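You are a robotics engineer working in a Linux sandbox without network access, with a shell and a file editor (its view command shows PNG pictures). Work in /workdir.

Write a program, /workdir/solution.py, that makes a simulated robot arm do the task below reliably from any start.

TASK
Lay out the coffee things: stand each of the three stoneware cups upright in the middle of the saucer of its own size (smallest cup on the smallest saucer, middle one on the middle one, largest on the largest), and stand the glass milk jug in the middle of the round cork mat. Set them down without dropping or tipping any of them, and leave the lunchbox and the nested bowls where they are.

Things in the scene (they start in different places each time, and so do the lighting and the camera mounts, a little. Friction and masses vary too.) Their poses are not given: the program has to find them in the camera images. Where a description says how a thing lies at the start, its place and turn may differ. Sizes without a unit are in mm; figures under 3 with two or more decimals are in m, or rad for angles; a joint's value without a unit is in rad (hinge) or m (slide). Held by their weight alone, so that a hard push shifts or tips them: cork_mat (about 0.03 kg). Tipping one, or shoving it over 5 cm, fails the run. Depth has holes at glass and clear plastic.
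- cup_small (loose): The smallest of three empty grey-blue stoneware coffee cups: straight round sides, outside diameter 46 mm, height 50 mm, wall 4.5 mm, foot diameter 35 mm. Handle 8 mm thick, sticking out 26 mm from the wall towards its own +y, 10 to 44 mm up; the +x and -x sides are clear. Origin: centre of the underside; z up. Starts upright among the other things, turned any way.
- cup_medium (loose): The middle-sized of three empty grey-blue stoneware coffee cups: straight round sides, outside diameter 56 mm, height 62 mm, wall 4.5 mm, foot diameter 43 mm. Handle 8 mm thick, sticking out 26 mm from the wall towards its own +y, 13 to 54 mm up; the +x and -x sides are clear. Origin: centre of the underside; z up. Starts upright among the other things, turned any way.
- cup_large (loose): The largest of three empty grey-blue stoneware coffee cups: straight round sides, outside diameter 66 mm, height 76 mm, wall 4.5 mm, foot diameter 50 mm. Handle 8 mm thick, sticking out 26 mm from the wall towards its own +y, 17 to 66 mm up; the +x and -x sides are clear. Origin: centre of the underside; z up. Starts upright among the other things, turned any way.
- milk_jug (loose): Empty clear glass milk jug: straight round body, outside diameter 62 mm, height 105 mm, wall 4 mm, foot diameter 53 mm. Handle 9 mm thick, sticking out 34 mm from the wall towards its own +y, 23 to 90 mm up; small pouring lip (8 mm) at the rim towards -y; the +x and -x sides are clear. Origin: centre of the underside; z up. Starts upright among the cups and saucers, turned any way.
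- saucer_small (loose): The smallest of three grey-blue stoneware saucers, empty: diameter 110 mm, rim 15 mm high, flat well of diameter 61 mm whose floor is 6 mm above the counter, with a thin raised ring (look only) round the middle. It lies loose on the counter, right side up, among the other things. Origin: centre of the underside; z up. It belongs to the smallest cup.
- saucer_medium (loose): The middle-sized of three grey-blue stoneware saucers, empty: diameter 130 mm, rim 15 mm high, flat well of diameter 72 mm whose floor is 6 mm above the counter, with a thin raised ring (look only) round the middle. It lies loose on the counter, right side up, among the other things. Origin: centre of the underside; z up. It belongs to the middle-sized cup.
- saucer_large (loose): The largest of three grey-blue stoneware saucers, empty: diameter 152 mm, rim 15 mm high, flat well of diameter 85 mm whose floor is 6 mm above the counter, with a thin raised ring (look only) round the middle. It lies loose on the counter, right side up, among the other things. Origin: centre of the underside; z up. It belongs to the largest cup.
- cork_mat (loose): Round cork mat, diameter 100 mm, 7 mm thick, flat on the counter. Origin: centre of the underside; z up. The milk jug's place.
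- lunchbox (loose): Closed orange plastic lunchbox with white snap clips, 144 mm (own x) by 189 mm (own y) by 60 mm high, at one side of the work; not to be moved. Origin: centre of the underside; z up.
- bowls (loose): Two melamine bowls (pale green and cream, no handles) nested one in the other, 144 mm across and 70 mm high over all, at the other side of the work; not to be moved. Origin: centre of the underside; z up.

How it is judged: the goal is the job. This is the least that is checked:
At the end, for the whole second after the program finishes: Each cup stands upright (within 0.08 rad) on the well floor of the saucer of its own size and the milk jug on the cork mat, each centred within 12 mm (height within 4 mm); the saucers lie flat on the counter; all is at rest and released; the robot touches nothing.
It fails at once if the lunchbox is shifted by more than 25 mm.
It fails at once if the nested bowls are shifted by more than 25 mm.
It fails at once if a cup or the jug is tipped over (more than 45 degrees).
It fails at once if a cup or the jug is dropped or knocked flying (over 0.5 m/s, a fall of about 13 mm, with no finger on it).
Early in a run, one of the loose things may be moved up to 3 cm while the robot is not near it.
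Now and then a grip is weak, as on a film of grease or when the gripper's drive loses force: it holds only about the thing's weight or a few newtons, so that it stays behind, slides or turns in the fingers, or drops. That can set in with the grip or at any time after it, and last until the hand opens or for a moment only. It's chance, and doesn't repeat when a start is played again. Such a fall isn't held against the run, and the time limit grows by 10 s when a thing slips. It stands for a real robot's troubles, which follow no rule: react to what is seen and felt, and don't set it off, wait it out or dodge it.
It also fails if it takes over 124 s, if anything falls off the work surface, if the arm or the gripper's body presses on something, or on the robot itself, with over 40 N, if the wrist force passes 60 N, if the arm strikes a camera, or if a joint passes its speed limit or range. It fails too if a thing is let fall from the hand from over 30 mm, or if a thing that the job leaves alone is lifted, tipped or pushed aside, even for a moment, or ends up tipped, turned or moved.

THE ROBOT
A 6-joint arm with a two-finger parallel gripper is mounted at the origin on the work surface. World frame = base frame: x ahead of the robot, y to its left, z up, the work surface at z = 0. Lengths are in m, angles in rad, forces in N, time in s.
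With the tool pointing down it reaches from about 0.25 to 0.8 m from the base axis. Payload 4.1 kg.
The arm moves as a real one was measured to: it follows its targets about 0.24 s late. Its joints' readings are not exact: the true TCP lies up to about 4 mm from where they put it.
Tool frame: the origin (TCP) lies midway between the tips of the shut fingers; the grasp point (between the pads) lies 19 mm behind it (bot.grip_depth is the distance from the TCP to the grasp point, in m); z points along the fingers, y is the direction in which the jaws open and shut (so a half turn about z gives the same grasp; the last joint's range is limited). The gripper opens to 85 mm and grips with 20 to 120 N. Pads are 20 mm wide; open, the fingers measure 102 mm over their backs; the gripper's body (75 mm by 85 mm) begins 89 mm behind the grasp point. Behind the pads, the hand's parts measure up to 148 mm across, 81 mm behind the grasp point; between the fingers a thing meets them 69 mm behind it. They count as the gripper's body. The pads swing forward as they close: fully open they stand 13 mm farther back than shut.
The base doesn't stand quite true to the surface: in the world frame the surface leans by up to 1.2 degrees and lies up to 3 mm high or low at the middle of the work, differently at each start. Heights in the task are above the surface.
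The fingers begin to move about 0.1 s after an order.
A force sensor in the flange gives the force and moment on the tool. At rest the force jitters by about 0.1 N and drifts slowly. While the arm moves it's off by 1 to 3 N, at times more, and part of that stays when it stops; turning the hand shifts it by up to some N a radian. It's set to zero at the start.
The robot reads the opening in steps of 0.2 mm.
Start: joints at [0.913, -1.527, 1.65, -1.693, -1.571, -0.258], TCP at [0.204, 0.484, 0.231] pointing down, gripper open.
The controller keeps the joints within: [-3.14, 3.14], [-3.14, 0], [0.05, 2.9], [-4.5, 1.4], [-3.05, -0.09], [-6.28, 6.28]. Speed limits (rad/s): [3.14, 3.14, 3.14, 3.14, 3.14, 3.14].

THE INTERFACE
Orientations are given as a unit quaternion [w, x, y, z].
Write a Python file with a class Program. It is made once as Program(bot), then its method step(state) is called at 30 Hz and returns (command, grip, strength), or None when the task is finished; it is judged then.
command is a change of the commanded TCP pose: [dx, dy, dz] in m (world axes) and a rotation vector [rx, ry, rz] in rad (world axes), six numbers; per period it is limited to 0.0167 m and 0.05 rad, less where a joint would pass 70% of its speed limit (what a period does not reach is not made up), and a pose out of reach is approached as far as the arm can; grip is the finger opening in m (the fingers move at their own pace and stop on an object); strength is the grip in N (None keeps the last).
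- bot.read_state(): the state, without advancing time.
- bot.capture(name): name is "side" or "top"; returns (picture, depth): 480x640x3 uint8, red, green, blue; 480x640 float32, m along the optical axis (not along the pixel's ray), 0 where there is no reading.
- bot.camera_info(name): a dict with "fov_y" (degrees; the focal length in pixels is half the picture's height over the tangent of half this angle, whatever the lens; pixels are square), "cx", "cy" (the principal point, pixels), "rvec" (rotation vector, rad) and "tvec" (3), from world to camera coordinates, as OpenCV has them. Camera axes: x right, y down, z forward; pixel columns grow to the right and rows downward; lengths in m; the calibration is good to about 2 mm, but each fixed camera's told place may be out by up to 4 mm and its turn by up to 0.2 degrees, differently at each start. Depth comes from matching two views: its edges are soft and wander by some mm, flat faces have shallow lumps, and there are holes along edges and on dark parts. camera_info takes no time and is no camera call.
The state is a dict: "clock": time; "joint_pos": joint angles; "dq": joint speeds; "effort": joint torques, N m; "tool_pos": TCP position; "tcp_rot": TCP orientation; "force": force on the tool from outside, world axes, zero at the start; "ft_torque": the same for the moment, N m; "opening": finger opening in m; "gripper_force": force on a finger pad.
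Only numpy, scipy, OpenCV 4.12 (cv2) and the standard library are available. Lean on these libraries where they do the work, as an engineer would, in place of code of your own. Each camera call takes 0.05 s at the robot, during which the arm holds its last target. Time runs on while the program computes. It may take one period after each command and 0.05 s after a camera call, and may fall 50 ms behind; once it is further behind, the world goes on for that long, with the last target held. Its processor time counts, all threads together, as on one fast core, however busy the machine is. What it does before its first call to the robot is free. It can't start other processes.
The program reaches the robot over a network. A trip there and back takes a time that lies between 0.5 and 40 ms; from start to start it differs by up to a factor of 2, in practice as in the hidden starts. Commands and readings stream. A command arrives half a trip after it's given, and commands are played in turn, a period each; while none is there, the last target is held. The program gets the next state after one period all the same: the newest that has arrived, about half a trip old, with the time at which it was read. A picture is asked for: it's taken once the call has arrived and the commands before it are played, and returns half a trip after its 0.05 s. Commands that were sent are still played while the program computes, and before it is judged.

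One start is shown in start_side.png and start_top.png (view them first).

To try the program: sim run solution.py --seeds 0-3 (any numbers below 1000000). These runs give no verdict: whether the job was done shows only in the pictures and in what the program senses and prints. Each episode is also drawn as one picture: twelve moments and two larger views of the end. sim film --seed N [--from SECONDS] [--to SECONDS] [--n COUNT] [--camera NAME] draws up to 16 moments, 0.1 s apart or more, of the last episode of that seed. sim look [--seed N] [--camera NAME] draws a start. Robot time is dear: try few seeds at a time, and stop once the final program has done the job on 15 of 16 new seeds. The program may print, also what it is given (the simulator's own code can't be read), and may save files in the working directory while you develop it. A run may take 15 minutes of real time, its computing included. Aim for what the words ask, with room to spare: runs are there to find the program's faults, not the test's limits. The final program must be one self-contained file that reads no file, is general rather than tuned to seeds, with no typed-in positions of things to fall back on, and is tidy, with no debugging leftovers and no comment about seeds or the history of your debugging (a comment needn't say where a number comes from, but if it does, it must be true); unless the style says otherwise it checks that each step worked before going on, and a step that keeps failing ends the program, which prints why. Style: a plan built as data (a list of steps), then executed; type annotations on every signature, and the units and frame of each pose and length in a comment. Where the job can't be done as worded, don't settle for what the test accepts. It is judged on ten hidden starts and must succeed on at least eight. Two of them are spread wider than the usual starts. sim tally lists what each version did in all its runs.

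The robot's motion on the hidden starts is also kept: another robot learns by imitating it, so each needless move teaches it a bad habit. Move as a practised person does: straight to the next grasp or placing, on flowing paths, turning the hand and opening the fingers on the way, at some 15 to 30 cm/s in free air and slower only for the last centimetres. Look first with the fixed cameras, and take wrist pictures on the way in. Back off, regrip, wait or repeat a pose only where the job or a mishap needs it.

View /workdir/start_side.png

View /workdir/start_top.png

```bash
cd /workdir; ls -la; sim --help; sim run --help; sim look --help; sim film --help; nproc; python3 -c "import scipy,numpy,sys;print(scipy.__version__,numpy.__version__,sys.version)"; python3 -c "import matplotlib"
```

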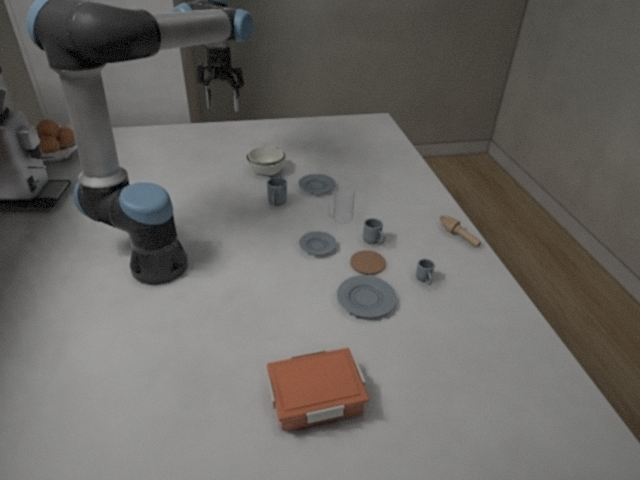

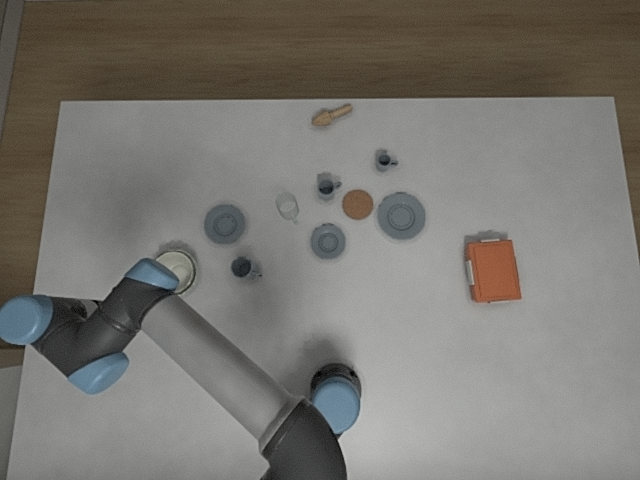

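```text
total 772
drwxr-xr-x  3 agent agent   4096 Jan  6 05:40 .
drwxr-xr-x 23 root  root    4096 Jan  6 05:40 ..
drwxr-xr-x  2 agent agent   4096 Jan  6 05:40 pics
-rw-r--r--  1 agent agent 378247 Jan  1  1970 start_side.png
-rw-r--r--  1 agent agent 395978 Jan  1  1970 start_top.png
usage: sim [-h] {run,look,film,tally} ...

positional arguments:
  {run,look,film,tally}

options:
  -h, --help            show this help message and exit
usage: sim run [-h] [--seeds SEEDS] [--film] program

positional arguments:
  program

options:
  -h, --help     show this help message and exit
  --seeds SEEDS
  --film
usage: sim look [-h] [--seed SEED] [--camera CAMERA]

options:
  -h, --help       show this help message and exit
  --seed SEED
  --camera CAMERA
usage: sim film [-h] [--seed SEED] [--from START] [--to STOP] [--n N]
                [--camera CAMERA]

options:
  -h, --help       show this help message and exit
  --seed SEED
  --from START
  --to STOP
  --n N
  --camera CAMERA
4
1.16.1 2.3.5 3.13.15 (main, Aug  5 2026, 12:25:43) [GCC 15.3.0]
Traceback (most recent call last):
  File "<string>", line 1, in <module>
    import matplotlib
ModuleNotFoundError: No module named 'matplotlib'
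```

```bash
cd /workdir; mkdir -p data dev; cat > dev/grab.py <<'E'
import numpy as np, pickle, time, os
class Program:
    def __init__(s, bot):
        s.bot=bot
        d={'state':bot.read_state(),'info':{n:bot.camera_info(n) for n in('top','side')},'gd':bot.grip_depth}
        for n in ('top','side'):
            d[n]=[bot.capture(n) for _ in range(4)]
        k=len([f for f in os.listdir('/workdir/data') if f.startswith('g')])
        import hashlib
        h=hashlib.md5(str(d['info']).encode()).hexdigest()[:6]
        pickle.dump(d,open(f'/workdir/data/g_{h}.pkl','wb'))
        print(h,d['info'],d['state'],bot.read_state()['clock'],[a for a in dir(bot) if a[0]!='_'])
    def step(s,st): return None
E
sim run dev/grab.py --seeds 0-3; ls data pics; sim tally
```

```text
seed 0: ran (1.75 s)
  peaks (forces smoothed over 0.04 s; joint_speed as a share of its limit): {'wrist_N': 0.04, 'joint_speed': 0.0}
  printed:
    e833d7 {'top': {'fov_y': 66.04725665029544, 'cx': 326.8258820915584, 'cy': 245.1932200723509, 'rvec': array([ 2.11034817, -2.12464546,  0.1932325 ]), 'tvec': array([0.0080629 , 0.44745997, 1.09400142])}, 'side': {'fov_y': 53.447341465891824, 'cx': 316.7701837419647, 'cy': 237.82384898878678, 'rvec': array([ 2.1931024 , -0.20830603,  0.11371416]), 'tvec': array([-0.44216729,  0.08378318,  1.31869233])}} {'clock': 0.0, 'joint_pos': array([ 0.912888, -1.527108,  1.649616, -1.6932  , -1.5708  , -0.25812 ]), 'dq': array([ 0.00063492, -0.00033859, -0.00141844, -0.00035883, -0.00133703,
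            0.00015534]), 'effort': array([-4.47134200e-02, -2.52464796e+01, -2.29113459e+01, -2.49634612e+00,
           -1.44486418e-02,  1.87113181e-03]), 'tool_pos': array([0.20434381, 0.48357879, 0.23115494]), 'tcp_rot': array([ 1.85130859e-05,  8.33433670e-01,  5.52619502e-01, -4.88022417e-05]), 'force': array([0., 0., 0.]), 'ft_torque': array([-6.19875494e-05, -8.72184624e-04,  5.27593550e-04]), 'gripper_force': 0.0, 'opening': 0.08547} 0.45 ['Unreachable', 'camera_info', 'capture', 'grip_depth', 'read_state']
seed 1: ran (1.74 s)
  peaks (forces smoothed over 0.04 s; joint_speed as a share of its limit): {'wrist_N': 0.02, 'joint_speed': 0.0}
  printed:
    f67e58 {'top': {'fov_y': 66.04725665029544, 'cx': 326.8258820915584, 'cy': 245.1932200723509, 'rvec': array([ 2.07892714, -2.16981169,  0.19203972]), 'tvec': array([0.03715688, 0.44571202, 1.12001219])}, 'side': {'fov_y': 53.447341465891824, 'cx': 316.7701837419647, 'cy': 237.82384898878678, 'rvec': array([ 2.21215161, -0.2579447 ,  0.07466923]), 'tvec': array([-0.43328761,  0.1096186 ,  1.32025989])}} {'clock': 0.0, 'joint_pos': array([ 0.9129  , -1.527096,  1.649604, -1.693212, -1.5708  , -0.258096]), 'dq': array([-0.0002939 ,  0.0004221 , -0.00141232, -0.00069015,  0.00150427,
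            0.00098766]), 'effort': array([-4.97469649e-01, -2.44518661e+01, -2.29912432e+01, -2.52864848e+00,
           -1.84878622e-02,  4.39465572e-03]), 'tool_pos': array([0.20434338, 0.48358821, 0.23115592]), 'tcp_rot': array([ 1.65844596e-05,  8.33436986e-01,  5.52614502e-01, -4.31206223e-05]), 'force': array([0., 0., 0.]), 'ft_torque': array([0.01010912, 0.00673902, 0.00380923]), 'gripper_force': 0.0, 'opening': 0.08547} 0.4417 ['Unreachable', 'camera_info', 'capture', 'grip_depth', 'read_state']
seed 2: ran (1.75 s)
  peaks (forces smoothed over 0.04 s; joint_speed as a share of its limit): {'wrist_N': 0.02, 'joint_speed': 0.0}
  printed:
    6d0133 {'top': {'fov_y': 66.04725665029544, 'cx': 326.8258820915584, 'cy': 245.1932200723509, 'rvec': array([ 2.14067698, -2.10657374,  0.22390486]), 'tvec': array([-2.69032713e-04,  4.49276347e-01,  1.11466658e+00])}, 'side': {'fov_y': 53.447341465891824, 'cx': 316.7701837419647, 'cy': 237.82384898878678, 'rvec': array([ 2.21868739, -0.2240338 ,  0.12516888]), 'tvec': array([-0.45043794,  0.08127773,  1.32157706])}} {'clock': 0.0, 'joint_pos': array([ 0.912912, -1.527096,  1.649604, -1.6932  , -1.570812, -0.258084]), 'dq': array([-0.00081664, -0.00078266,  0.0007965 ,  0.00098022,  0.00037014,
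           -0.00129419]), 'effort': array([ 6.50099205e-02, -2.54408877e+01, -2.28919646e+01, -2.48903152e+00,
           -1.18021503e-02, -3.38130900e-03]), 'tool_pos': array([0.20433824, 0.48358547, 0.23115472]), 'tcp_rot': array([ 2.41958129e-05,  8.33436986e-01,  5.52614502e-01, -4.68721134e-05]), 'force': array([0., 0., 0.]), 'ft_torque': array([-0.00015519,  0.00146863,  0.00110749]), 'gripper_force': 0.0, 'opening': 0.08547} 0.45 ['Unreachable', 'camera_info', 'capture', 'grip_depth', 'read_state']
seed 3: ran (1.73 s)
  peaks (forces smoothed over 0.04 s; joint_speed as a share of its limit): {'wrist_N': 0.03, 'joint_speed': 0.0}
  printed:
    f428fc {'top': {'fov_y': 66.04725665029544, 'cx': 326.8258820915584, 'cy': 245.1932200723509, 'rvec': array([ 2.14140414, -2.09466749,  0.17970384]), 'tvec': array([0.02300504, 0.42841148, 1.11703562])}, 'side': {'fov_y': 53.447341465891824, 'cx': 316.7701837419647, 'cy': 237.82384898878678, 'rvec': array([ 2.20096798, -0.2087726 ,  0.14206294]), 'tvec': array([-0.42806128,  0.07832585,  1.29319996])}} {'clock': 0.0, 'joint_pos': array([ 0.912912, -1.527096,  1.649604, -1.6932  , -1.570776, -0.258096]), 'dq': array([-7.53379768e-04,  7.02340437e-04, -3.24367032e-05,  1.07915906e-03,
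           -1.12753532e-03, -6.16800610e-04]), 'effort': array([ 5.64216980e-01, -2.55902020e+01, -2.28747879e+01, -2.47711261e+00,
            2.07109507e-02, -6.48125940e-04]), 'tool_pos': array([0.20432946, 0.48359226, 0.23115472]), 'tcp_rot': array([ 7.15170813e-06,  8.33433671e-01,  5.52619502e-01, -5.26608749e-05]), 'force': array([0., 0., 0.]), 'ft_torque': array([-0.00795835,  0.0012465 ,  0.00606685]), 'gripper_force': 0.0, 'opening': 0.08547} 0.4333 ['Unreachable', 'camera_info', 'capture', 'grip_depth', 'read_state']
4 run
data:
g_6d0133.pkl
g_e833d7.pkl
g_f428fc.pkl
g_f67e58.pkl

pics:
version 1, dev/grab.py: 4 runs, on seeds 0-3; peak wrist force 0 N, highest fall 0 mm, largest shift of a thing to be left alone 1 mm
The program as it stands hasn't run.
```

```bash
cd /workdir; sed -i "s/print(h,d\['info'\].*/print(h)/" dev/grab.py; sim run dev/grab.py --seeds 4-15 | grep -v peaks | tr -d '\n'; cat > dev/v.py <<'E'
import pickle,cv2,numpy as np,sys
d=pickle.load(open(f'data/g_{sys.argv[1]}.pkl','rb'))
rows=[]
for n in('top','side'):
    I=d['info'][n];f=240/np.tan(np.radians(I['fov_y']/2));R=cv2.Rodrigues(I['rvec'])[0];C=-R.T@I['tvec']
    print(n,C)
    im,z=d[n][0]
    v,u=np.mgrid[:480,:640]
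    P=np.stack([(u-I['cx'])/f*z,(v-I['cy'])/f*z,z],-1)@R+C
    h=P[...,2]
    c=cv2.applyColorMap(np.clip((h+.02)/.11*255,0,255).astype('u1'),cv2.COLORMAP_TURBO);c[z==0]=0
    cv2.imwrite(f'pics/{n}_full.png',cv2.resize(cv2.applyColorMap(np.clip((h+.02)/.04*255,0,255).astype('u1'),cv2.COLORMAP_TURBO),None,fx=1.5,fy=1.5))
    sl=np.s_[120:310,180:460] if n=='top' else np.s_[150:340,220:500]
    rows.append(np.hstack([cv2.resize(a[sl],None,fx=3.4,fy=3.4,interpolation=cv2.INTER_NEAREST) for a in(im[...,::-1],c)]))
cv2.imwrite('pics/v.png',np.vstack(rows))
E
python3 dev/v.py e833d7
```

View /workdir/pics/v.png

View /workdir/pics/top_full.png

```text
seed 4: ran (1.74 s)  printed:    e0fee9seed 5: ran (1.77 s)  printed:    dc2ccaseed 6: ran (1.73 s)  printed:    e8663eseed 7: ran (1.76 s)  printed:    ae68b5seed 8: ran (1.73 s)  printed:    366efcseed 9: ran (1.75 s)  printed:    d537feseed 10: ran (1.75 s)  printed:    073a2eseed 11: ran (1.76 s)  printed:    eab2f1seed 12: ran (1.75 s)  printed:    a9fae6seed 13: ran (1.75 s)  printed:    d69f72seed 14: ran (1.76 s)  printed:    fd27c4seed 15: ran (1.74 s)  printed:    1f767312 runtop [ 0.23213831 -0.00397127  1.15897393]
side [ 0.23514566 -1.08114051  0.84694906]
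```

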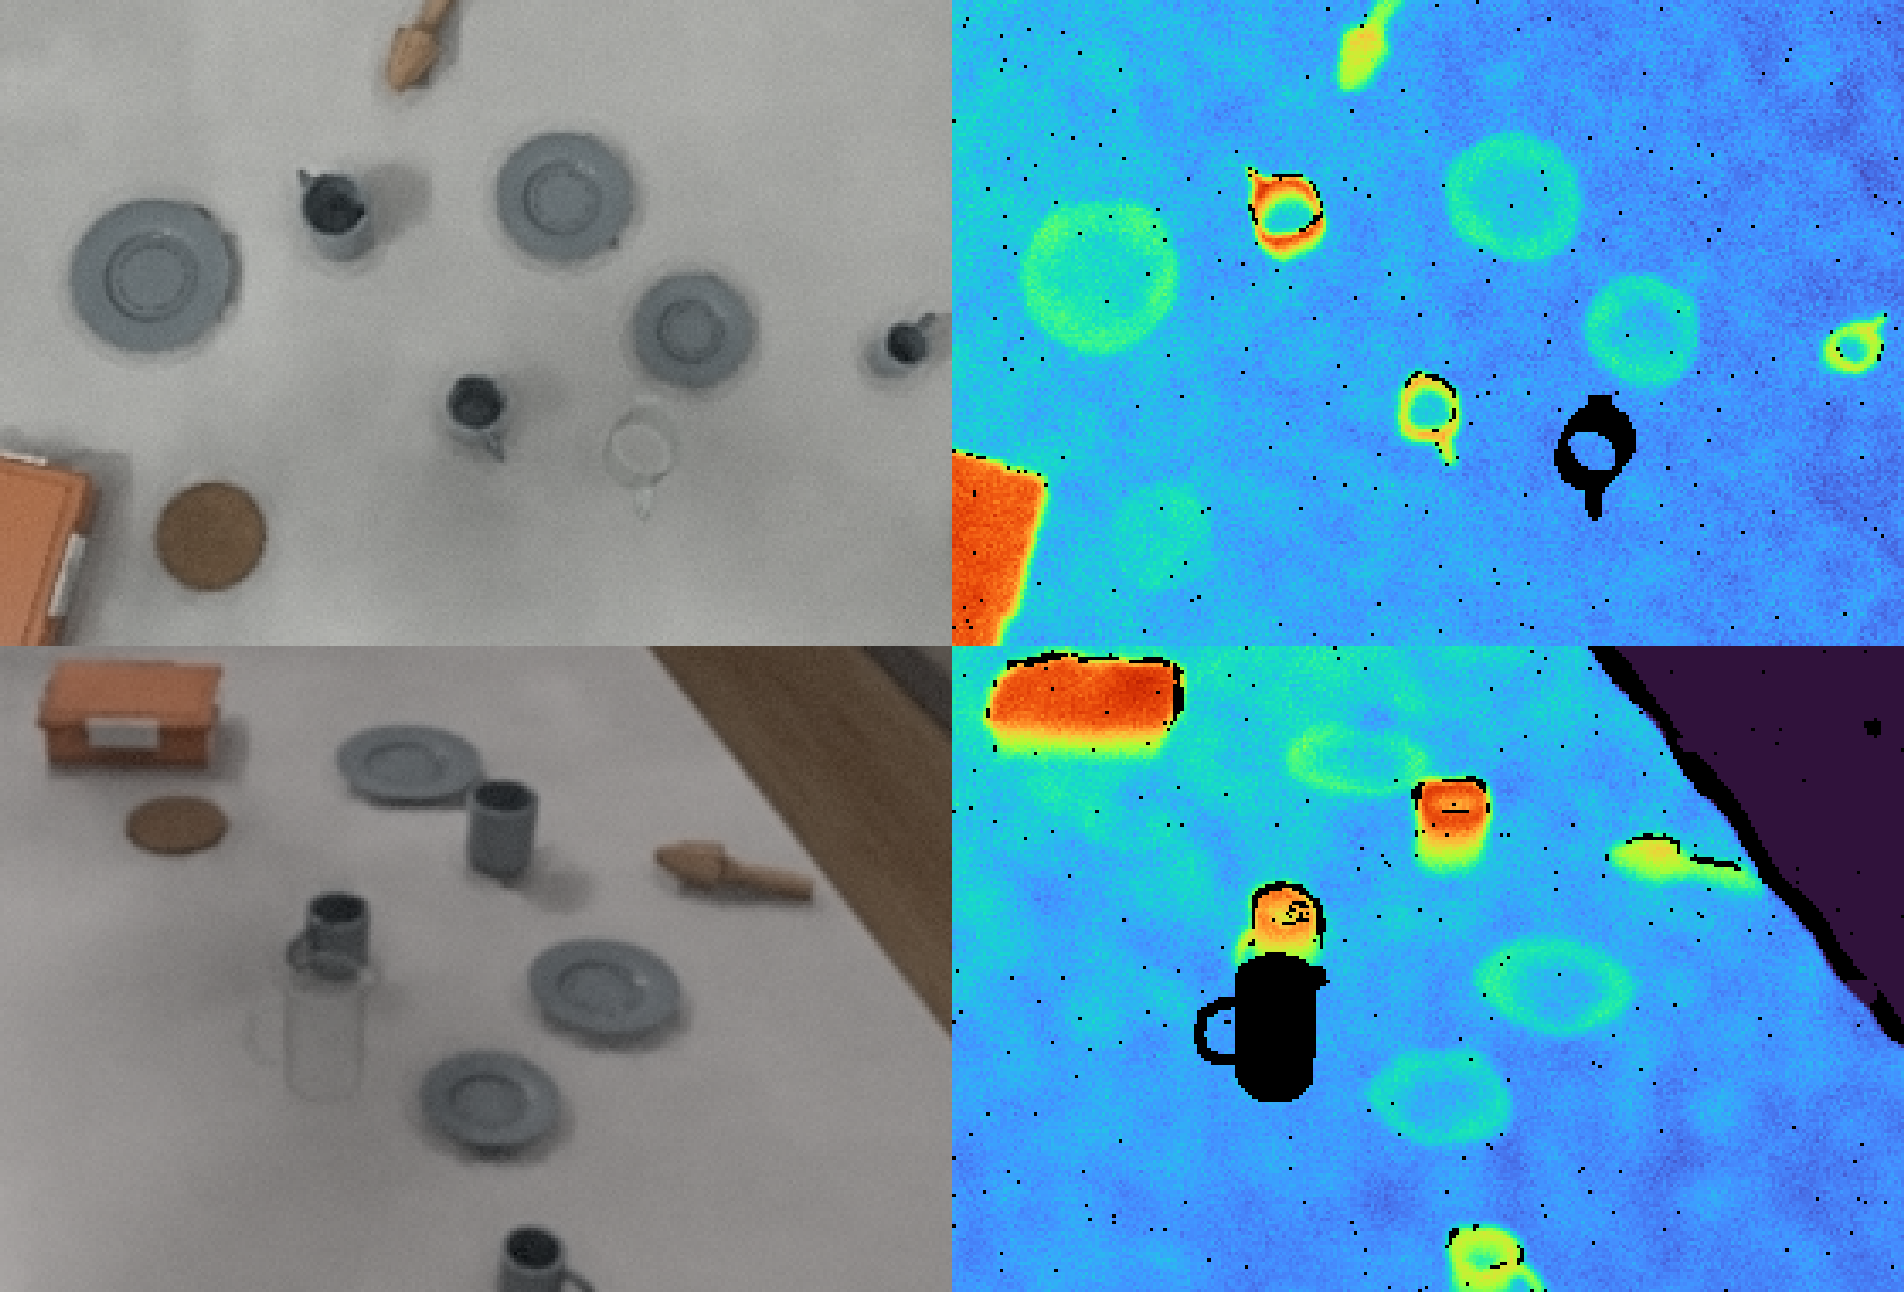

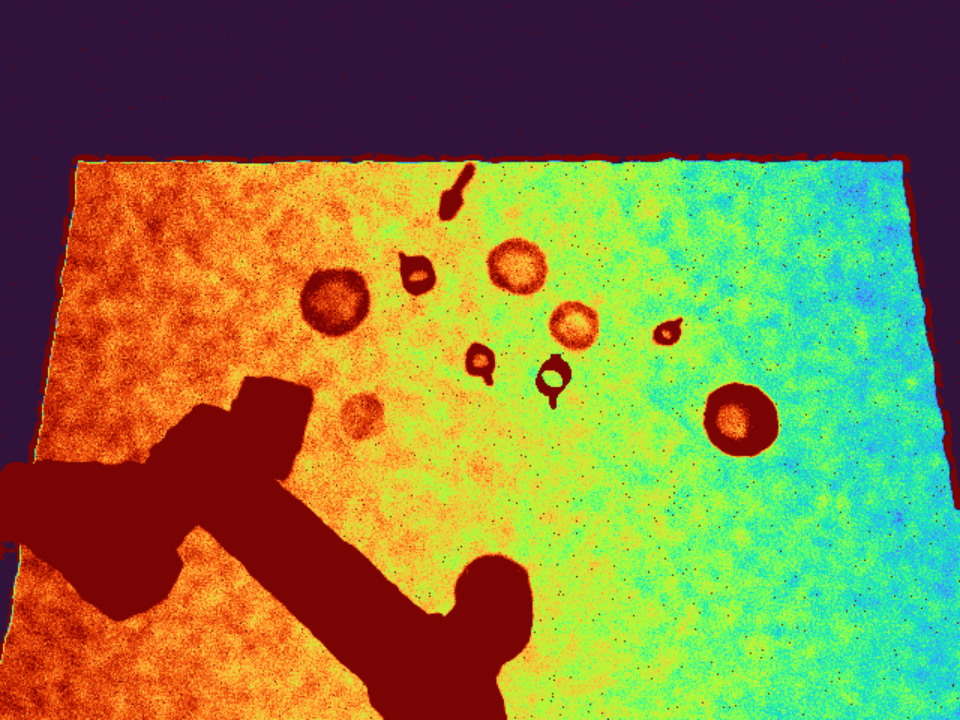

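```bash
cd /workdir; i=0; for h in e833d7 f67e58 6d0133 f428fc e0fee9 dc2cca e8663e ae68b5 366efc d537fe 073a2e eab2f1 a9fae6 d69f72 fd27c4 1f7673; do mv data/g_$h.pkl data/g_$i.pkl; i=$((i+1)); done
cat > dev/m.py <<'E'
import pickle,cv2,numpy as np
for n,sl in(('top',np.s_[80:350,110:560]),('side',np.s_[120:390,150:600])):
    t=[]
    for i in range(16):
        d=pickle.load(open(f'data/g_{i}.pkl','rb'));im,z=d[n][0];im=im[...,::-1].copy();im[z==0]=(255,0,255);t.append(im[sl])
    cv2.imwrite(f'pics/m_{n}.png',np.vstack([np.hstack(t[4*r:4*r+4]) for r in range(4)]))
d=pickle.load(open(f'data/g_0.pkl','rb'))
a,b=d['top'][0][1],d['top'][1][1];m=(a>0)&(b>0);m[:120]=0;print(np.median(abs(a-b)[m])*1.48/1.41, np.diff(np.unique(a[200:210,200:300]))[:10])
E
python3 dev/m.py
```

View /workdir/pics/m_top.png

View /workdir/pics/m_side.png

```text
0.0022758187 [1.1784949e+00 9.4580650e-04 6.3920021e-04 5.6147575e-05 6.3061714e-05
 1.4638901e-04 2.4652481e-04 1.8095970e-04 1.5914440e-04 1.5556812e-04]
```

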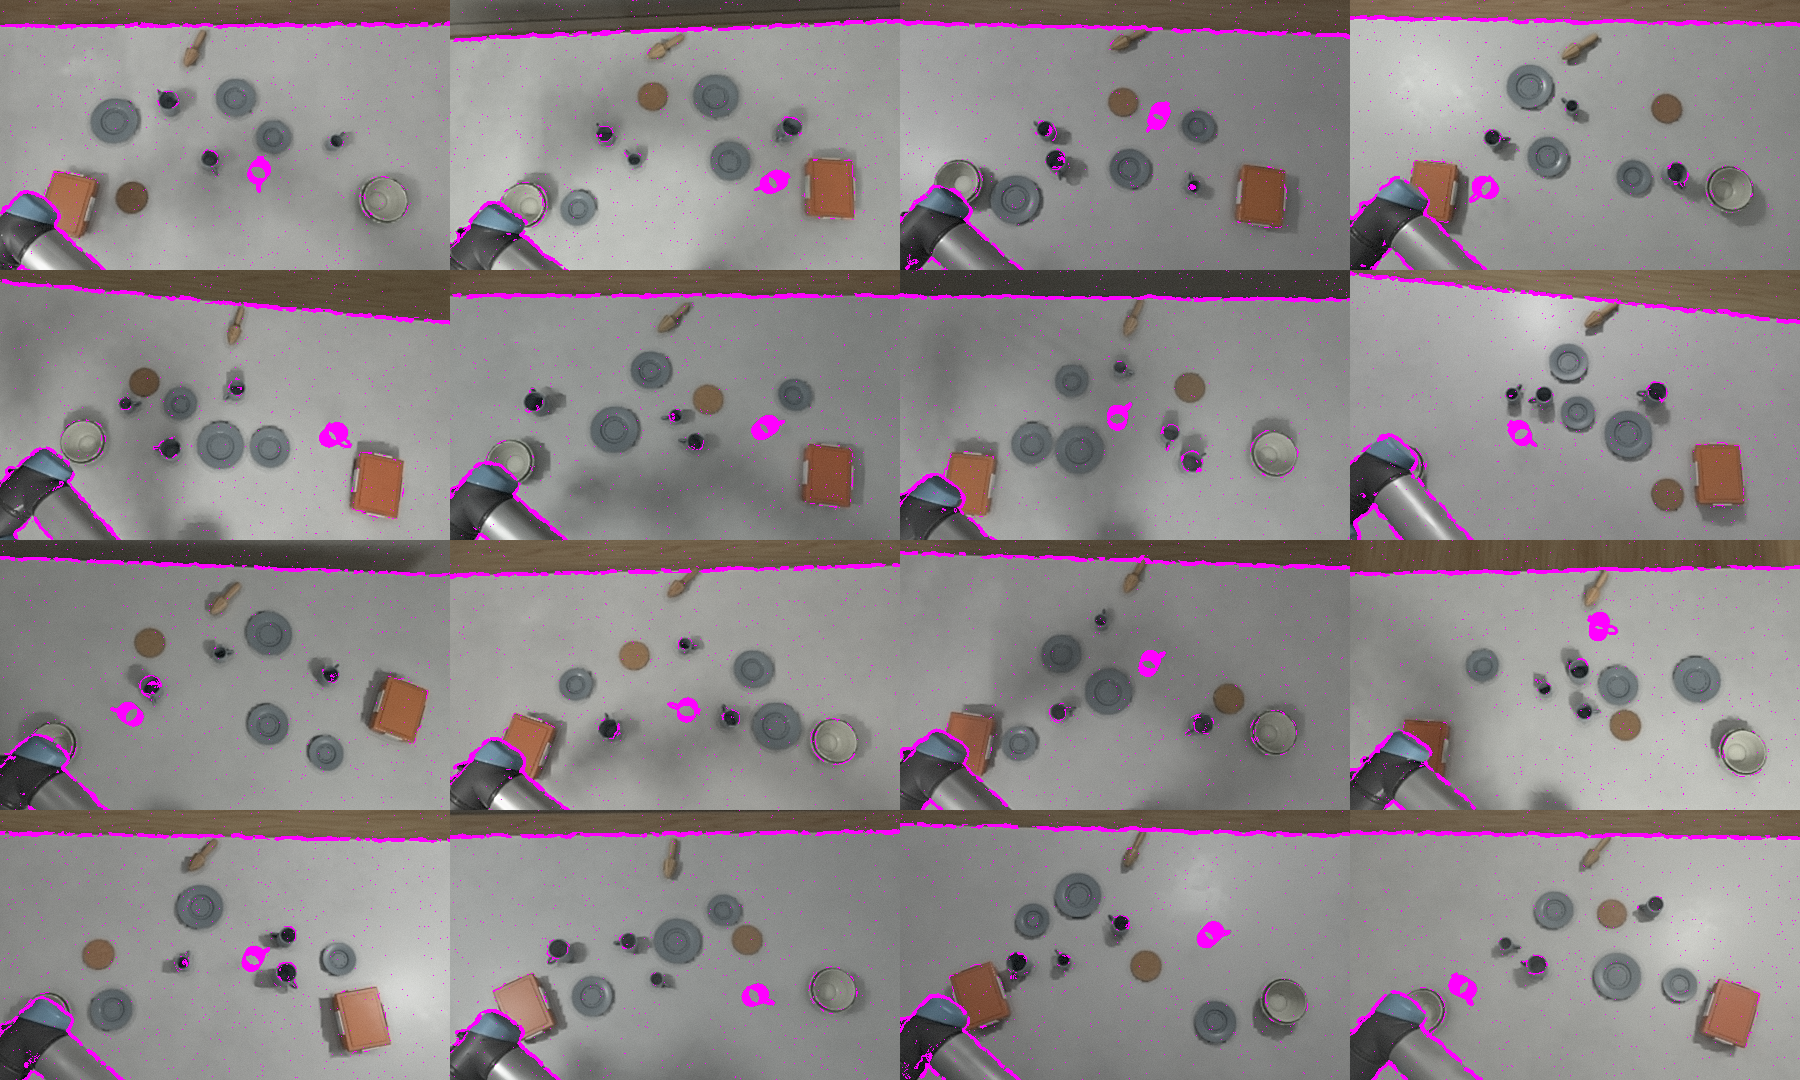

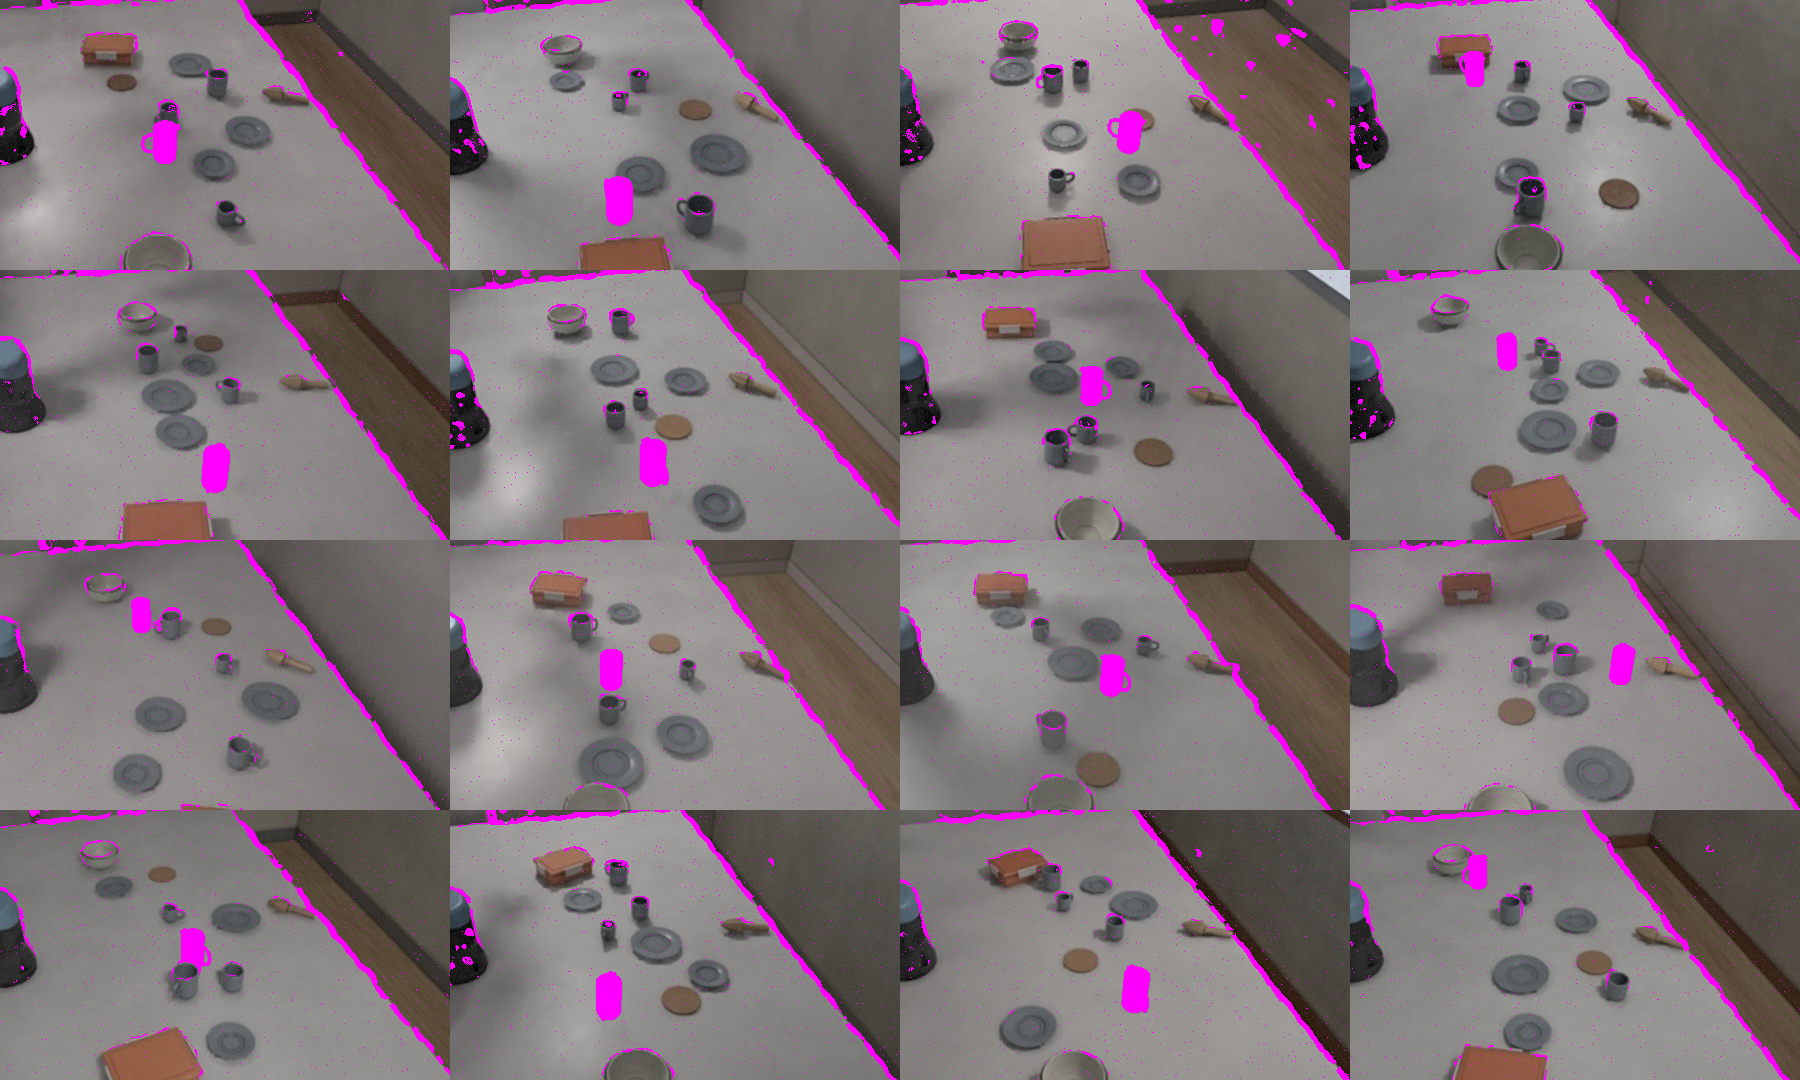

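```bash
cd /workdir; cat > dev/p1.py <<'E'
"""Lay out the coffee things: each cup on its saucer, the milk jug on the cork mat.

Units are m, rad, s and N. Unless a comment says otherwise, positions are in the COUNTER
frame: the robot's base frame, leaned and shifted so that the counter is the plane z = 0.
"""
from __future__ import annotations

import itertools
from dataclasses import dataclass, field, replace
from typing import Any, Callable, Generator, Iterable

import cv2
import numpy as np
from scipy.optimize import linear_sum_assignment
from scipy.spatial.transform import Rotation

Array = np.ndarray
UP = np.array([0.0, 0.0, 1.0])
cv2.setNumThreads(1)


class Failure(Exception):
    """The job cannot go on; the message says why."""


def turn(yaw: float) -> Array:
    """Rotation matrix for `yaw` (rad) about the vertical."""
    c, s = np.cos(yaw), np.sin(yaw)
    return np.array([[c, -s, 0.0], [s, c, 0.0], [0.0, 0.0, 1.0]])


def grid(reach: float, pitch: float) -> Array:
    """Level shifts (n x 3, m) on a square grid, up to `reach` (m) along x and y."""
    ticks = pitch * np.arange(-round(reach / pitch), round(reach / pitch) + 1)
    return np.array(np.meshgrid(ticks, ticks, 0.0)).reshape(3, -1).T


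# ------------------------------------------------------------------------------ the things

POINT_PITCH = 0.0017  # m between the surface points of a shape


def polyline(corners: Iterable[Iterable[float]]) -> Array:
    """Points POINT_PITCH apart along the straight lines between `corners` (m)."""
    pairs = itertools.pairwise(np.array(corners, float))
    return np.vstack([np.linspace(a, b, 2 + int(np.linalg.norm(b - a) / POINT_PITCH))
                      for a, b in pairs])


def revolve(profile: list[tuple[float, float]]) -> Array:
    """Points (n x 3, m) of the surface made by turning a (radius, z) profile about z."""
    rings = []
    for radius, z in polyline(profile):
        angle = np.linspace(0, 2 * np.pi, 1 + int(2 * np.pi * radius / POINT_PITCH), False)
        rings.append(np.c_[radius * np.cos(angle), radius * np.sin(angle), np.full_like(angle, z)])
    return np.vstack(rings)


@dataclass(frozen=True, eq=False)
class Shape:
    """A thing's geometry in its own frame (m): origin mid-underside, z up, handle to +y."""
    name: str
    material: str       # "stoneware", "glass" or "cork": decides how it shows in a picture
    radius: float
    height: float
    points: Array       # n x 3, on the visible surface
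    seat: float = 0.0   # saucers and mat: the height of the floor that a vessel stands on
    handle: float = 0.0  # vessels: how far the handle sticks out from the wall
    lip: float = 0.0    # jug: how far the pouring lip sticks out, towards -y


def vessel(name: str, material: str, diameter: float, height: float, wall: float, foot: float,
           handle: float, handle_span: tuple[float, float], lip: float = 0.0) -> Shape:
    """A cup or jug; all sizes in m, `handle_span` the handle's lowest and highest z."""
    r, half = diameter / 2, 0.003
    profile = [(foot / 2, 0.0), (r, 0.008), (r, height), (r - wall, height), (r - wall, 0.007)]
    if material != "glass":  # the depth camera sees through a glass floor
        profile.append((0.0, 0.007))
    low, high = handle_span
    arc = np.linspace(0, np.pi, 60)
    spine = np.c_[0 * arc, r + (handle - half) * np.sin(arc) ** 0.7,
                  (low + high) / 2 + ((high - low) / 2 - half) * np.cos(arc)]
    tube = half * np.array(list(itertools.product((-1, 0, 1), repeat=3)))
    parts = [revolve(profile), (spine[:, None] + tube).reshape(-1, 3)]
    if lip:
        parts.append(grid(lip, POINT_PITCH) + (0.0, -r, height - half))
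    return Shape(name, material, r, height, np.vstack(parts), handle=handle, lip=lip)


def saucer(name: str, diameter: float, well: float) -> Shape:
    """A saucer with the given outer and well diameters (m)."""
    profile = [(0.0, 0.006), (well / 2, 0.006), (diameter / 2, 0.015)]
    return Shape(name, "stoneware", diameter / 2, 0.015, revolve(profile), seat=0.006)


# Each vessel with the base it belongs on.
PAIRS: dict[Shape, Shape] = {
    vessel("small cup", "stoneware", 0.046, 0.050, 0.0045, 0.035, 0.026, (0.010, 0.044)):
        saucer("small saucer", 0.110, 0.061),
    vessel("medium cup", "stoneware", 0.056, 0.062, 0.0045, 0.043, 0.026, (0.013, 0.054)):
        saucer("medium saucer", 0.130, 0.072),
    vessel("large cup", "stoneware", 0.066, 0.076, 0.0045, 0.050, 0.026, (0.017, 0.066)):
        saucer("large saucer", 0.152, 0.085),
    vessel("milk jug", "glass", 0.062, 0.105, 0.004, 0.053, 0.034, (0.023, 0.090), lip=0.008):
        Shape("cork mat", "cork", 0.050, 0.007,
              revolve([(0.0, 0.007), (0.050, 0.007), (0.050, 0.0)]), seat=0.007),
}
SHAPES: list[Shape] = [*PAIRS, *PAIRS.values()]


@dataclass(frozen=True, eq=False)
class Pose:
    """A thing's origin (m) and rotation matrix, in the counter frame."""
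    pos: Array
    rot: Array = field(default_factory=lambda: np.eye(3))

    @property
    def yaw(self) -> float:
        """Turn about the vertical (rad)."""
        return float(np.arctan2(self.rot[1, 0] - self.rot[0, 1], self.rot[0, 0] + self.rot[1, 1]))

    @property
    def tilt(self) -> float:
        """Angle (rad) between its own z and the vertical."""
        return float(np.arccos(np.clip(self.rot[2, 2], -1, 1)))


# ------------------------------------------------------------------------------ seeing

REACH = (0.25, 0.82)  # m from the base axis: where the things are looked for
NO_READING = 9.0      # m: stands in a height image where the depth has a hole


class Camera:
    """A fixed pinhole camera; `rot` and `centre` (m) give its pose, camera to counter frame."""

    def __init__(self, info: dict[str, Any]) -> None:
        self.focal = 240 / np.tan(np.radians(info["fov_y"]) / 2)  # pixels
        self.principal = np.array([info["cx"], info["cy"]])       # pixels
        self.rot = Rotation.from_rotvec(info["rvec"]).as_matrix().T
        self.centre = -self.rot @ info["tvec"]
        v, u = np.mgrid[:480, :640]
        self.rays = np.dstack([(u - info["cx"]) / self.focal, (v - info["cy"]) / self.focal,
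                               np.ones(u.shape)]).astype(np.float32)  # camera frame, z = 1

    def project(self, points: Array) -> Array:
        """Pixel (column, row) of each of `points` (n x 3, m)."""
        local = (points - self.centre) @ self.rot
        return self.focal * local[:, :2] / local[:, 2:] + self.principal

    def cloud(self, depth: Array, stride: int) -> Array:
        """Points (n x 3, m) of every `stride`th depth pixel that lie in reach, ahead of the base."""
        depth, rays = depth[::stride, ::stride], self.rays[::stride, ::stride]
        points = (rays * depth[..., None])[depth > 0] @ self.rot.T + self.centre
        radius = np.hypot(points[:, 0], points[:, 1])
        return points[(radius > REACH[0]) & (radius < REACH[1]) & (points[:, 0] > 0)]

    def move_into(self, frame: Pose) -> None:
        """Express the camera's pose in `frame`, which is given in the present one."""
        self.rot, self.centre = frame.rot.T @ self.rot, frame.rot.T @ (self.centre - frame.pos)


def counter_frame(points: Array) -> Pose:
    """The counter frame, from a plane fit to `points` (n x 3, m), in the frame of the points."""
    terms = np.c_[points[:, :2], np.ones(len(points))]
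    plane = np.zeros(3)
    for band in (0.03, 0.012, 0.006, 0.005):
        near = np.abs(terms @ plane - points[:, 2]) < band
        plane = np.linalg.lstsq(terms[near], points[near, 2], rcond=None)[0]
    return Pose(plane[2] * UP, Rotation.from_rotvec([plane[1], -plane[0], 0.0]).as_matrix())


class View:
    """One picture, turned into per-pixel evidence for the three materials."""

    def __init__(self, camera: Camera, picture: Array, depth: Array) -> None:
        self.camera, self.picture = camera, picture
        self.depth = cv2.medianBlur(depth, 3)
        climb = camera.rays @ camera.rot[2].astype(np.float32)
        self.height = self.depth * climb + np.float32(camera.centre[2])  # m above the counter
        self.height[self.depth == 0] = NO_READING
        self._cork: Array | None = None

    @property
    def cork(self) -> Array:
        """+1 on cork, -1 on bare counter, 0 where something taller hides the counter."""
        if self._cork is None:
            red, green, blue = cv2.split(cv2.blur(self.picture, (3, 3)).astype(np.float32))
            warmth = (red - blue) / (red + green + blue + 1)
            low = np.abs(self.height) < 0.018
            warmth -= np.median(warmth[::8, ::8][low[::8, ::8]])
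            self._cork = np.clip((warmth - 0.085) / 0.05, -1, 1) * low
        return self._cork

    def render(self, shape: Shape, pose: Pose) -> tuple[Array, Array]:
        """The pixels (n x 2) that `shape` covers, and the height (m) each of them would read."""
        points = shape.points @ pose.rot.T + pose.pos
        pixels = np.rint(self.camera.project(points)).astype(int)
        corner = pixels.min(0) - 3
        columns, rows = pixels.max(0) - corner + 4
        image = np.zeros(rows * columns)
        # Looking down, the nearest point on a ray is the highest one.
        np.maximum.at(image, (pixels - corner) @ (1, columns), points[:, 2])
        image = image.reshape(rows, columns)
        covered = np.nonzero(image)
        if shape.material == "stoneware":
            image = cv2.GaussianBlur(image, (5, 5), 1.1)  # depth edges are soft
        return np.c_[covered[1], covered[0]] + corner, image[covered]

    def score(self, shape: Shape, pose: Pose, shifts: Array, samples: int) -> Array:
        """Evidence for `shape` at `pose` moved by each of `shifts` (n x 3, m).

        It is the share of the shape's pixels that show it, less the share that show the counter
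        instead: 1 is a perfect match, -1 nothing there, 0 hidden from view.
        """
        pixels, expected = self.render(shape, pose)
        pick = (np.arange(min(samples, len(pixels))) * 0.618034 % 1 * len(pixels)).astype(int)
        if samples < len(pixels):
            pixels, expected = pixels[pick], expected[pick]
        middle = pose.pos + pose.rot[:, 2] * shape.height / 2
        slide = self.camera.project(middle + shifts) - self.camera.project(middle[None])
        where = [np.add.outer(slide[:, i], pixels[:, i], dtype=np.float32) for i in (0, 1)]
        if shape.material == "cork":
            return cv2.remap(self.cork, *where, cv2.INTER_LINEAR).mean(1)
        seen = cv2.remap(self.height, *where, cv2.INTER_LINEAR, borderValue=0.5)
        expected = np.add.outer(shifts[:, 2], expected, dtype=np.float32)
        if shape.material == "glass":
            hole = np.clip(seen / NO_READING, 0, 1)
            behind = seen - hole.round(1) * NO_READING < expected + 0.01
            return (hole - (1 - hole) * (behind | (hole > 0.06))).mean(1)
        spread = 0.010 if shape.handle else 0.005  # m
        gain = np.exp(-((seen - expected) / spread) ** 2) - np.exp(-(seen / spread) ** 2)
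        return gain.mean(1) / np.mean(1 - np.exp(-(expected[0] / spread) ** 2))


def best_shift(views: list[View], shape: Shape, pose: Pose, shifts: Array,
               samples: int = 400) -> tuple[Pose, float]:
    """`pose` moved by the one of `shifts` (n x 3, m) that fits best, and its mean score."""
    scores = np.mean([view.score(shape, pose, shifts, samples) for view in views], axis=0)
    return Pose(pose.pos + shifts[scores.argmax()], pose.rot), float(scores.max())


def fit_position(views: list[View], shape: Shape, pose: Pose, reach: float) -> tuple[Pose, float]:
    """Slide `shape` up to `reach` (m) over the counter to where it fits best."""
    pose, _ = best_shift(views, shape, pose, grid(reach, 0.004), 200)
    return best_shift(views, shape, pose, grid(0.004, 0.001), 1200)


def fit_yaw(views: list[View], shape: Shape, pose: Pose) -> Pose:
    """Turn a vessel about its axis to where its handle is seen."""
    ...
E
cat > dev/t1.py <<'E'
import sys,pickle,time;sys.path.insert(0,'dev')
from p1 import *
np.set_printoptions(precision=1,suppress=True,linewidth=200)
for i in range(16):
    d=pickle.load(open(f'data/g_{i}.pkl','rb'))
    cams={n:Camera(d['info'][n]) for n in('top','side')}
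    fr={n:counter_frame(c.cloud(d[n][0][1],4)) for n,c in cams.items()}
    print(i,[(np.degrees(Rotation.from_matrix(f.rot).as_rotvec()[:2]).round(2).tolist(),round(float((f.pos+f.rot@[.5,0,0])[2]*1e3),1)) for f in fr.values()])
    for n in cams: cams[n].move_into(fr[n])
    V={n:[View(cams[n],*x) for x in d[n][:2]] for n in cams}
    t=time.time()
    tiles=[p for p in grid(.84,.12) if p[0]>0.1 and .25<np.hypot(*p[:2])<.85]
    D=[];S=[];T=[]
    for s in SHAPES:
        c=sorted([best_shift([V['top'][0]],s,Pose(p),grid(.06,.006),60) for p in tiles],key=lambda x:-x[1])[:4]
        c=sorted([fit_position([V['top'][0],V['side'][0]],s,p,.008) for p,_ in c],key=lambda x:-x[1])
        p=c[0][0]; alt=[x[1] for x in c if np.linalg.norm(x[0].pos-p.pos)>.03]
        a,sa=fit_position([V['top'][0]],s,p,.012);b,sb=fit_position([V['side'][0]],s,p,.012);a2,_=fit_position([V['top'][1]],s,p,.012)
        D.append((a.pos-b.pos)[:2]*1e3);S.append(f'{sa:.2f}/{sb:.2f}/{max(alt+[0]):.2f}');T.append((a.pos-a2.pos)[:2]*1e3)
    print('  ',*S,round(time.time()-t,2));print(np.hstack([np.array(D).T,np.array(T).T]))
E
OMP_NUM_THREADS=1 python3 dev/t1.py
```

```text
0 [([0.71, 0.03], 3.4), ([0.81, 0.24], 5.1)]
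   0.36/0.50/0.38 0.40/0.77/0.33 0.38/0.71/0.49 0.48/0.90/0.00 0.89/0.65/0.59 0.78/0.63/0.57 0.76/0.30/0.23 0.65/0.34/0.12 0.67
[[-1. 15.  1.  4. -1.  4.  7.  6. -7. -1. 18.  0. -1. -1.  1.  0.]
 [-1. -2.  2.  5.  2.  7.  3.  7.  4.  4. -4.  0. -1.  0.  0.  0.]]
1 [([0.15, 1.02], 0.2), ([-0.07, 1.08], -4.0)]
   0.37/0.80/0.37 0.51/0.63/0.37 0.26/0.74/0.33 0.62/0.91/0.00 0.88/0.72/0.63 0.88/0.66/0.63 0.71/0.57/0.25 0.69/0.58/0.00 0.65
[[-4. -5. -5. -4. -5.  2. -7. -7.  6.  3. -1.  0.  4.  0.  0.  0.]
 [ 5.  7.  7.  9.  4.  8. 12.  8.  2. -2. -2.  0.  4. -4.  0.  0.]]
2 [([0.8, -0.32], 8.4), ([0.88, -0.37], -6.4)]
   0.35/0.75/0.37 0.34/0.33/0.32 0.38/0.32/0.27 0.53/0.92/0.00 0.80/0.66/0.63 0.88/0.61/0.62 0.76/0.48/0.21 0.66/0.03/0.02 0.66
[[ -8.   2.  -1.  -4.   6.  -4.  -1.   3.  -2.  -2.  -1.   0.   2.  -4.   0.   0.]
 [-20.  10.  -4. -11.   3.  -8. -12.  -5.  -3.  -5.  -1.   0.   3.   1.   0.  -2.]]
3 [([0.2, -1.14], 4.3), ([0.17, -1.16], -4.4)]
   0.34/0.75/0.36 0.39/0.77/0.51 0.39/0.67/0.35 0.67/0.86/0.00 0.87/0.66/0.72 0.86/0.73/0.67 0.72/0.56/0.22 0.63/0.38/0.00 0.64
[[-5.  2. -2.  0. -9.  5.  4. -1.  1.  7.  0.  0.  4.  4. -1.  0.]
 [-3. -2. -3. -2.  3.  0.  4. -1.  0.  1. -2.  0.  2. -5.  1.  0.]]
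4 [([-0.22, 0.75], -6.2), ([-0.07, 0.72], 2.1)]
   0.45/0.46/0.39 0.38/0.70/0.48 0.45/0.77/0.38 0.64/0.88/0.00 0.86/0.86/0.71 0.82/0.82/0.68 0.73/0.67/0.27 0.67/0.07/0.01 0.64
[[-5.  3.  4. -3.  4. -3. -7.  4.  1. -5.  0.  0. -3.  0. -1.  0.]
 [-8.  7. -5. -5.  6.  4. -2.  0.  0.  6.  1.  0. -1.  3. -1.  0.]]
5 [([1.01, -0.01], -1.6), ([1.12, -0.03], 1.2)]
   0.43/0.75/0.41 0.48/0.68/0.00 0.49/0.77/0.33 0.61/0.89/0.00 0.86/0.87/0.00 0.86/0.86/0.72 0.75/0.72/0.25 0.68/0.56/0.01 0.69
[[ 4.  6.  0. -5. -2.  9.  3.  0. -3.  0.  0.  0.  1.  4.  0.  0.]
 [ 2. -3. -1. -2.  5.  1. -1.  0. -1.  1.  0.  0.  1.  7. -1.  0.]]
6 [([0.02, 0.8], -3.4), ([0.18, 0.69], 0.5)]
   0.27/0.79/0.43 0.41/0.78/0.57 0.38/0.69/0.50 0.46/0.89/0.00 0.86/0.80/0.77 0.88/0.86/0.61 0.69/0.71/0.31 0.29/0.58/0.08 0.65
[[  0.  -1.  -1.  -2. -14.  -8.  -3.  -1.  -2.  -5.   1.   0.   4.   5.   0.   0.]
 [ -2.  -4.  -3.  -5. -20.  -7.  -9.  -4.   1.   0.   2.   0.  -1.   2.  -1.   0.]]
7 [([0.88, -0.66], 2.3), ([0.93, -0.56], 1.0)]
   0.45/0.78/0.41 0.55/0.73/0.45 0.49/0.68/0.34 0.53/0.85/0.00 0.72/0.73/0.67 0.81/0.80/0.63 0.71/0.69/0.22 0.68/0.54/0.00 0.64
[[  0.  -3.   4.   0.  -2.   5.   0.   0.  -2.  -4.   2.   0.   2.   0.  -2.   0.]
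 [-10.  -4.  -8.  -4.   3.  -3.  -2.   3.  -2.   4.  -1.   0.  -0.  -4.   1.   0.]]
8 [([-0.09, 0.38], -2.0), ([-0.16, 0.52], -0.3)]
   0.42/0.73/0.40 0.41/0.36/0.38 0.40/0.30/0.33 0.60/0.86/0.02 0.69/0.87/0.71 0.81/0.92/0.64 0.75/0.67/0.19 0.63/-0.02/0.00 0.67
[[  2.   3. -13.   3.  20.   8.   3.   3.   3.   6.   0.   0.   8.   4.  -1.   0.]
 [  3.   2.   7.   1.   4.   1.   3.   9.   6.   3.  -3.   0.   0.  -1.  -1.   0.]]
9 [([-0.42, 0.73], -4.3), ([-0.25, 0.86], 0.3)]
   0.29/0.73/0.36 0.46/0.80/0.36 0.39/0.74/0.43 0.52/0.86/0.00 0.90/0.84/0.69 0.87/0.76/0.68 0.72/0.67/0.25 0.69/0.13/0.06 0.67
[[ 15.  20. -16.   9.  11.   9.   8.  12.   7.   3.   4.   0.   6.   0.  -3.   0.]
 [ -4.  -1.  11.   1.  -6.  -2.  -3.   0.  -2.  -3.  -3.   0.  -5.  -2.  -1.   0.]]
10 [([0.57, 0.82], 2.2), ([0.58, 0.86], 2.1)]
   0.29/0.77/0.32 0.35/0.76/0.46 0.39/0.69/0.00 0.49/0.89/0.00 0.80/0.82/0.72 0.86/0.84/0.59 0.74/0.73/0.20 0.66/0.23/0.00 0.68
[[  4.  21. -19.   1.   7.  11.  -1.   0.  10.   5. -23.   0.   0.  -1.  -1.   0.]
 [ -8. -10. -10.  -4. -11. -15.  -8.  -4.  -2.  -2.  -1.   0.   1.  -2.   0.   0.]]
11 [([-0.42, -0.37], -2.1), ([-0.26, -0.39], 3.9)]
   0.41/0.26/0.00 0.44/0.74/0.34 0.37/0.71/0.50 0.55/0.86/0.01 0.85/0.89/0.78 0.87/0.89/0.70 0.67/0.73/0.26 0.65/-0.06/0.05 0.68
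[[-17.  -7.  -6.  -3.  -7.   3.  -3.  -5.  -1.   1.   4.   3.   0.   4.   4.   0.]
 [ -3.   3.   4.   1.  12.   5.   1.   4.   0.   4.   4.   0.   1.   5.  -1.   0.]]
12 [([-0.39, -0.83], 3.9), ([-0.54, -0.7], 4.0)]
   0.43/0.72/0.38 0.49/0.81/0.51 0.43/0.74/0.34 0.47/0.83/0.00 0.89/0.88/0.72 0.68/0.77/0.66 0.69/0.71/0.24 0.72/0.43/0.00 0.66
[[10.  5.  7.  3. 10. 13.  6.  8.  0.  0.  0.  0. -5. -4. -2.  0.]
 [ 3. -2. -1. -1.  3.  4. -2. -1.  2.  0.  2.  0.  3.  0.  1.  0.]]
13 [([0.28, 0.55], 2.5), ([0.41, 0.92], 1.9)]
   0.51/0.83/0.46 0.50/0.79/0.53 0.51/0.65/0.51 0.60/0.91/0.00 0.80/0.69/0.61 0.79/0.58/0.59 0.69/0.54/0.20 0.50/0.51/0.11 0.66
[[12.  6.  5.  7.  6.  4.  9.  6.  1.  6. -1.  0. -1.  3.  1.  0.]
 [ 5.  1.  0.  0. 13. -3.  2.  4. -3. -6.  0.  0.  0. -7. -1.  0.]]
14 [([-0.52, -0.52], -2.1), ([-0.49, -0.52], -4.1)]
   0.39/0.77/0.43 0.46/0.73/0.57 0.27/0.83/0.50 0.63/0.90/0.00 0.84/0.62/0.00 0.82/0.76/0.67 0.73/0.70/0.19 0.68/0.55/0.11 0.67
[[-3.  0. -3. -2. -3.  2. -4.  0.  0.  4. -3.  0. -5.  4. -1.  0.]
 [-1.  0. -2.  1. -3. 10.  0.  0.  1. -5. -4.  0.  0.  3.  0.  0.]]
15 [([0.96, -0.11], -6.3), ([0.86, -0.16], -5.0)]
   0.60/0.80/0.43 0.61/0.65/0.33 0.35/0.74/0.35 0.72/0.88/0.11 0.67/0.70/0.67 0.80/0.81/0.63 0.70/0.72/0.21 0.34/0.53/0.00 0.67
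[[-8. -2. -1.  1. -2. -2.  1.  1. -1. -1.  0.  0. -2. -5. -1.  0.]
 [ 1. -5.  0.  1. -2.  7.  1.  4.  2. -2. -1.  0.  0.  0.  2.  0.]]
```

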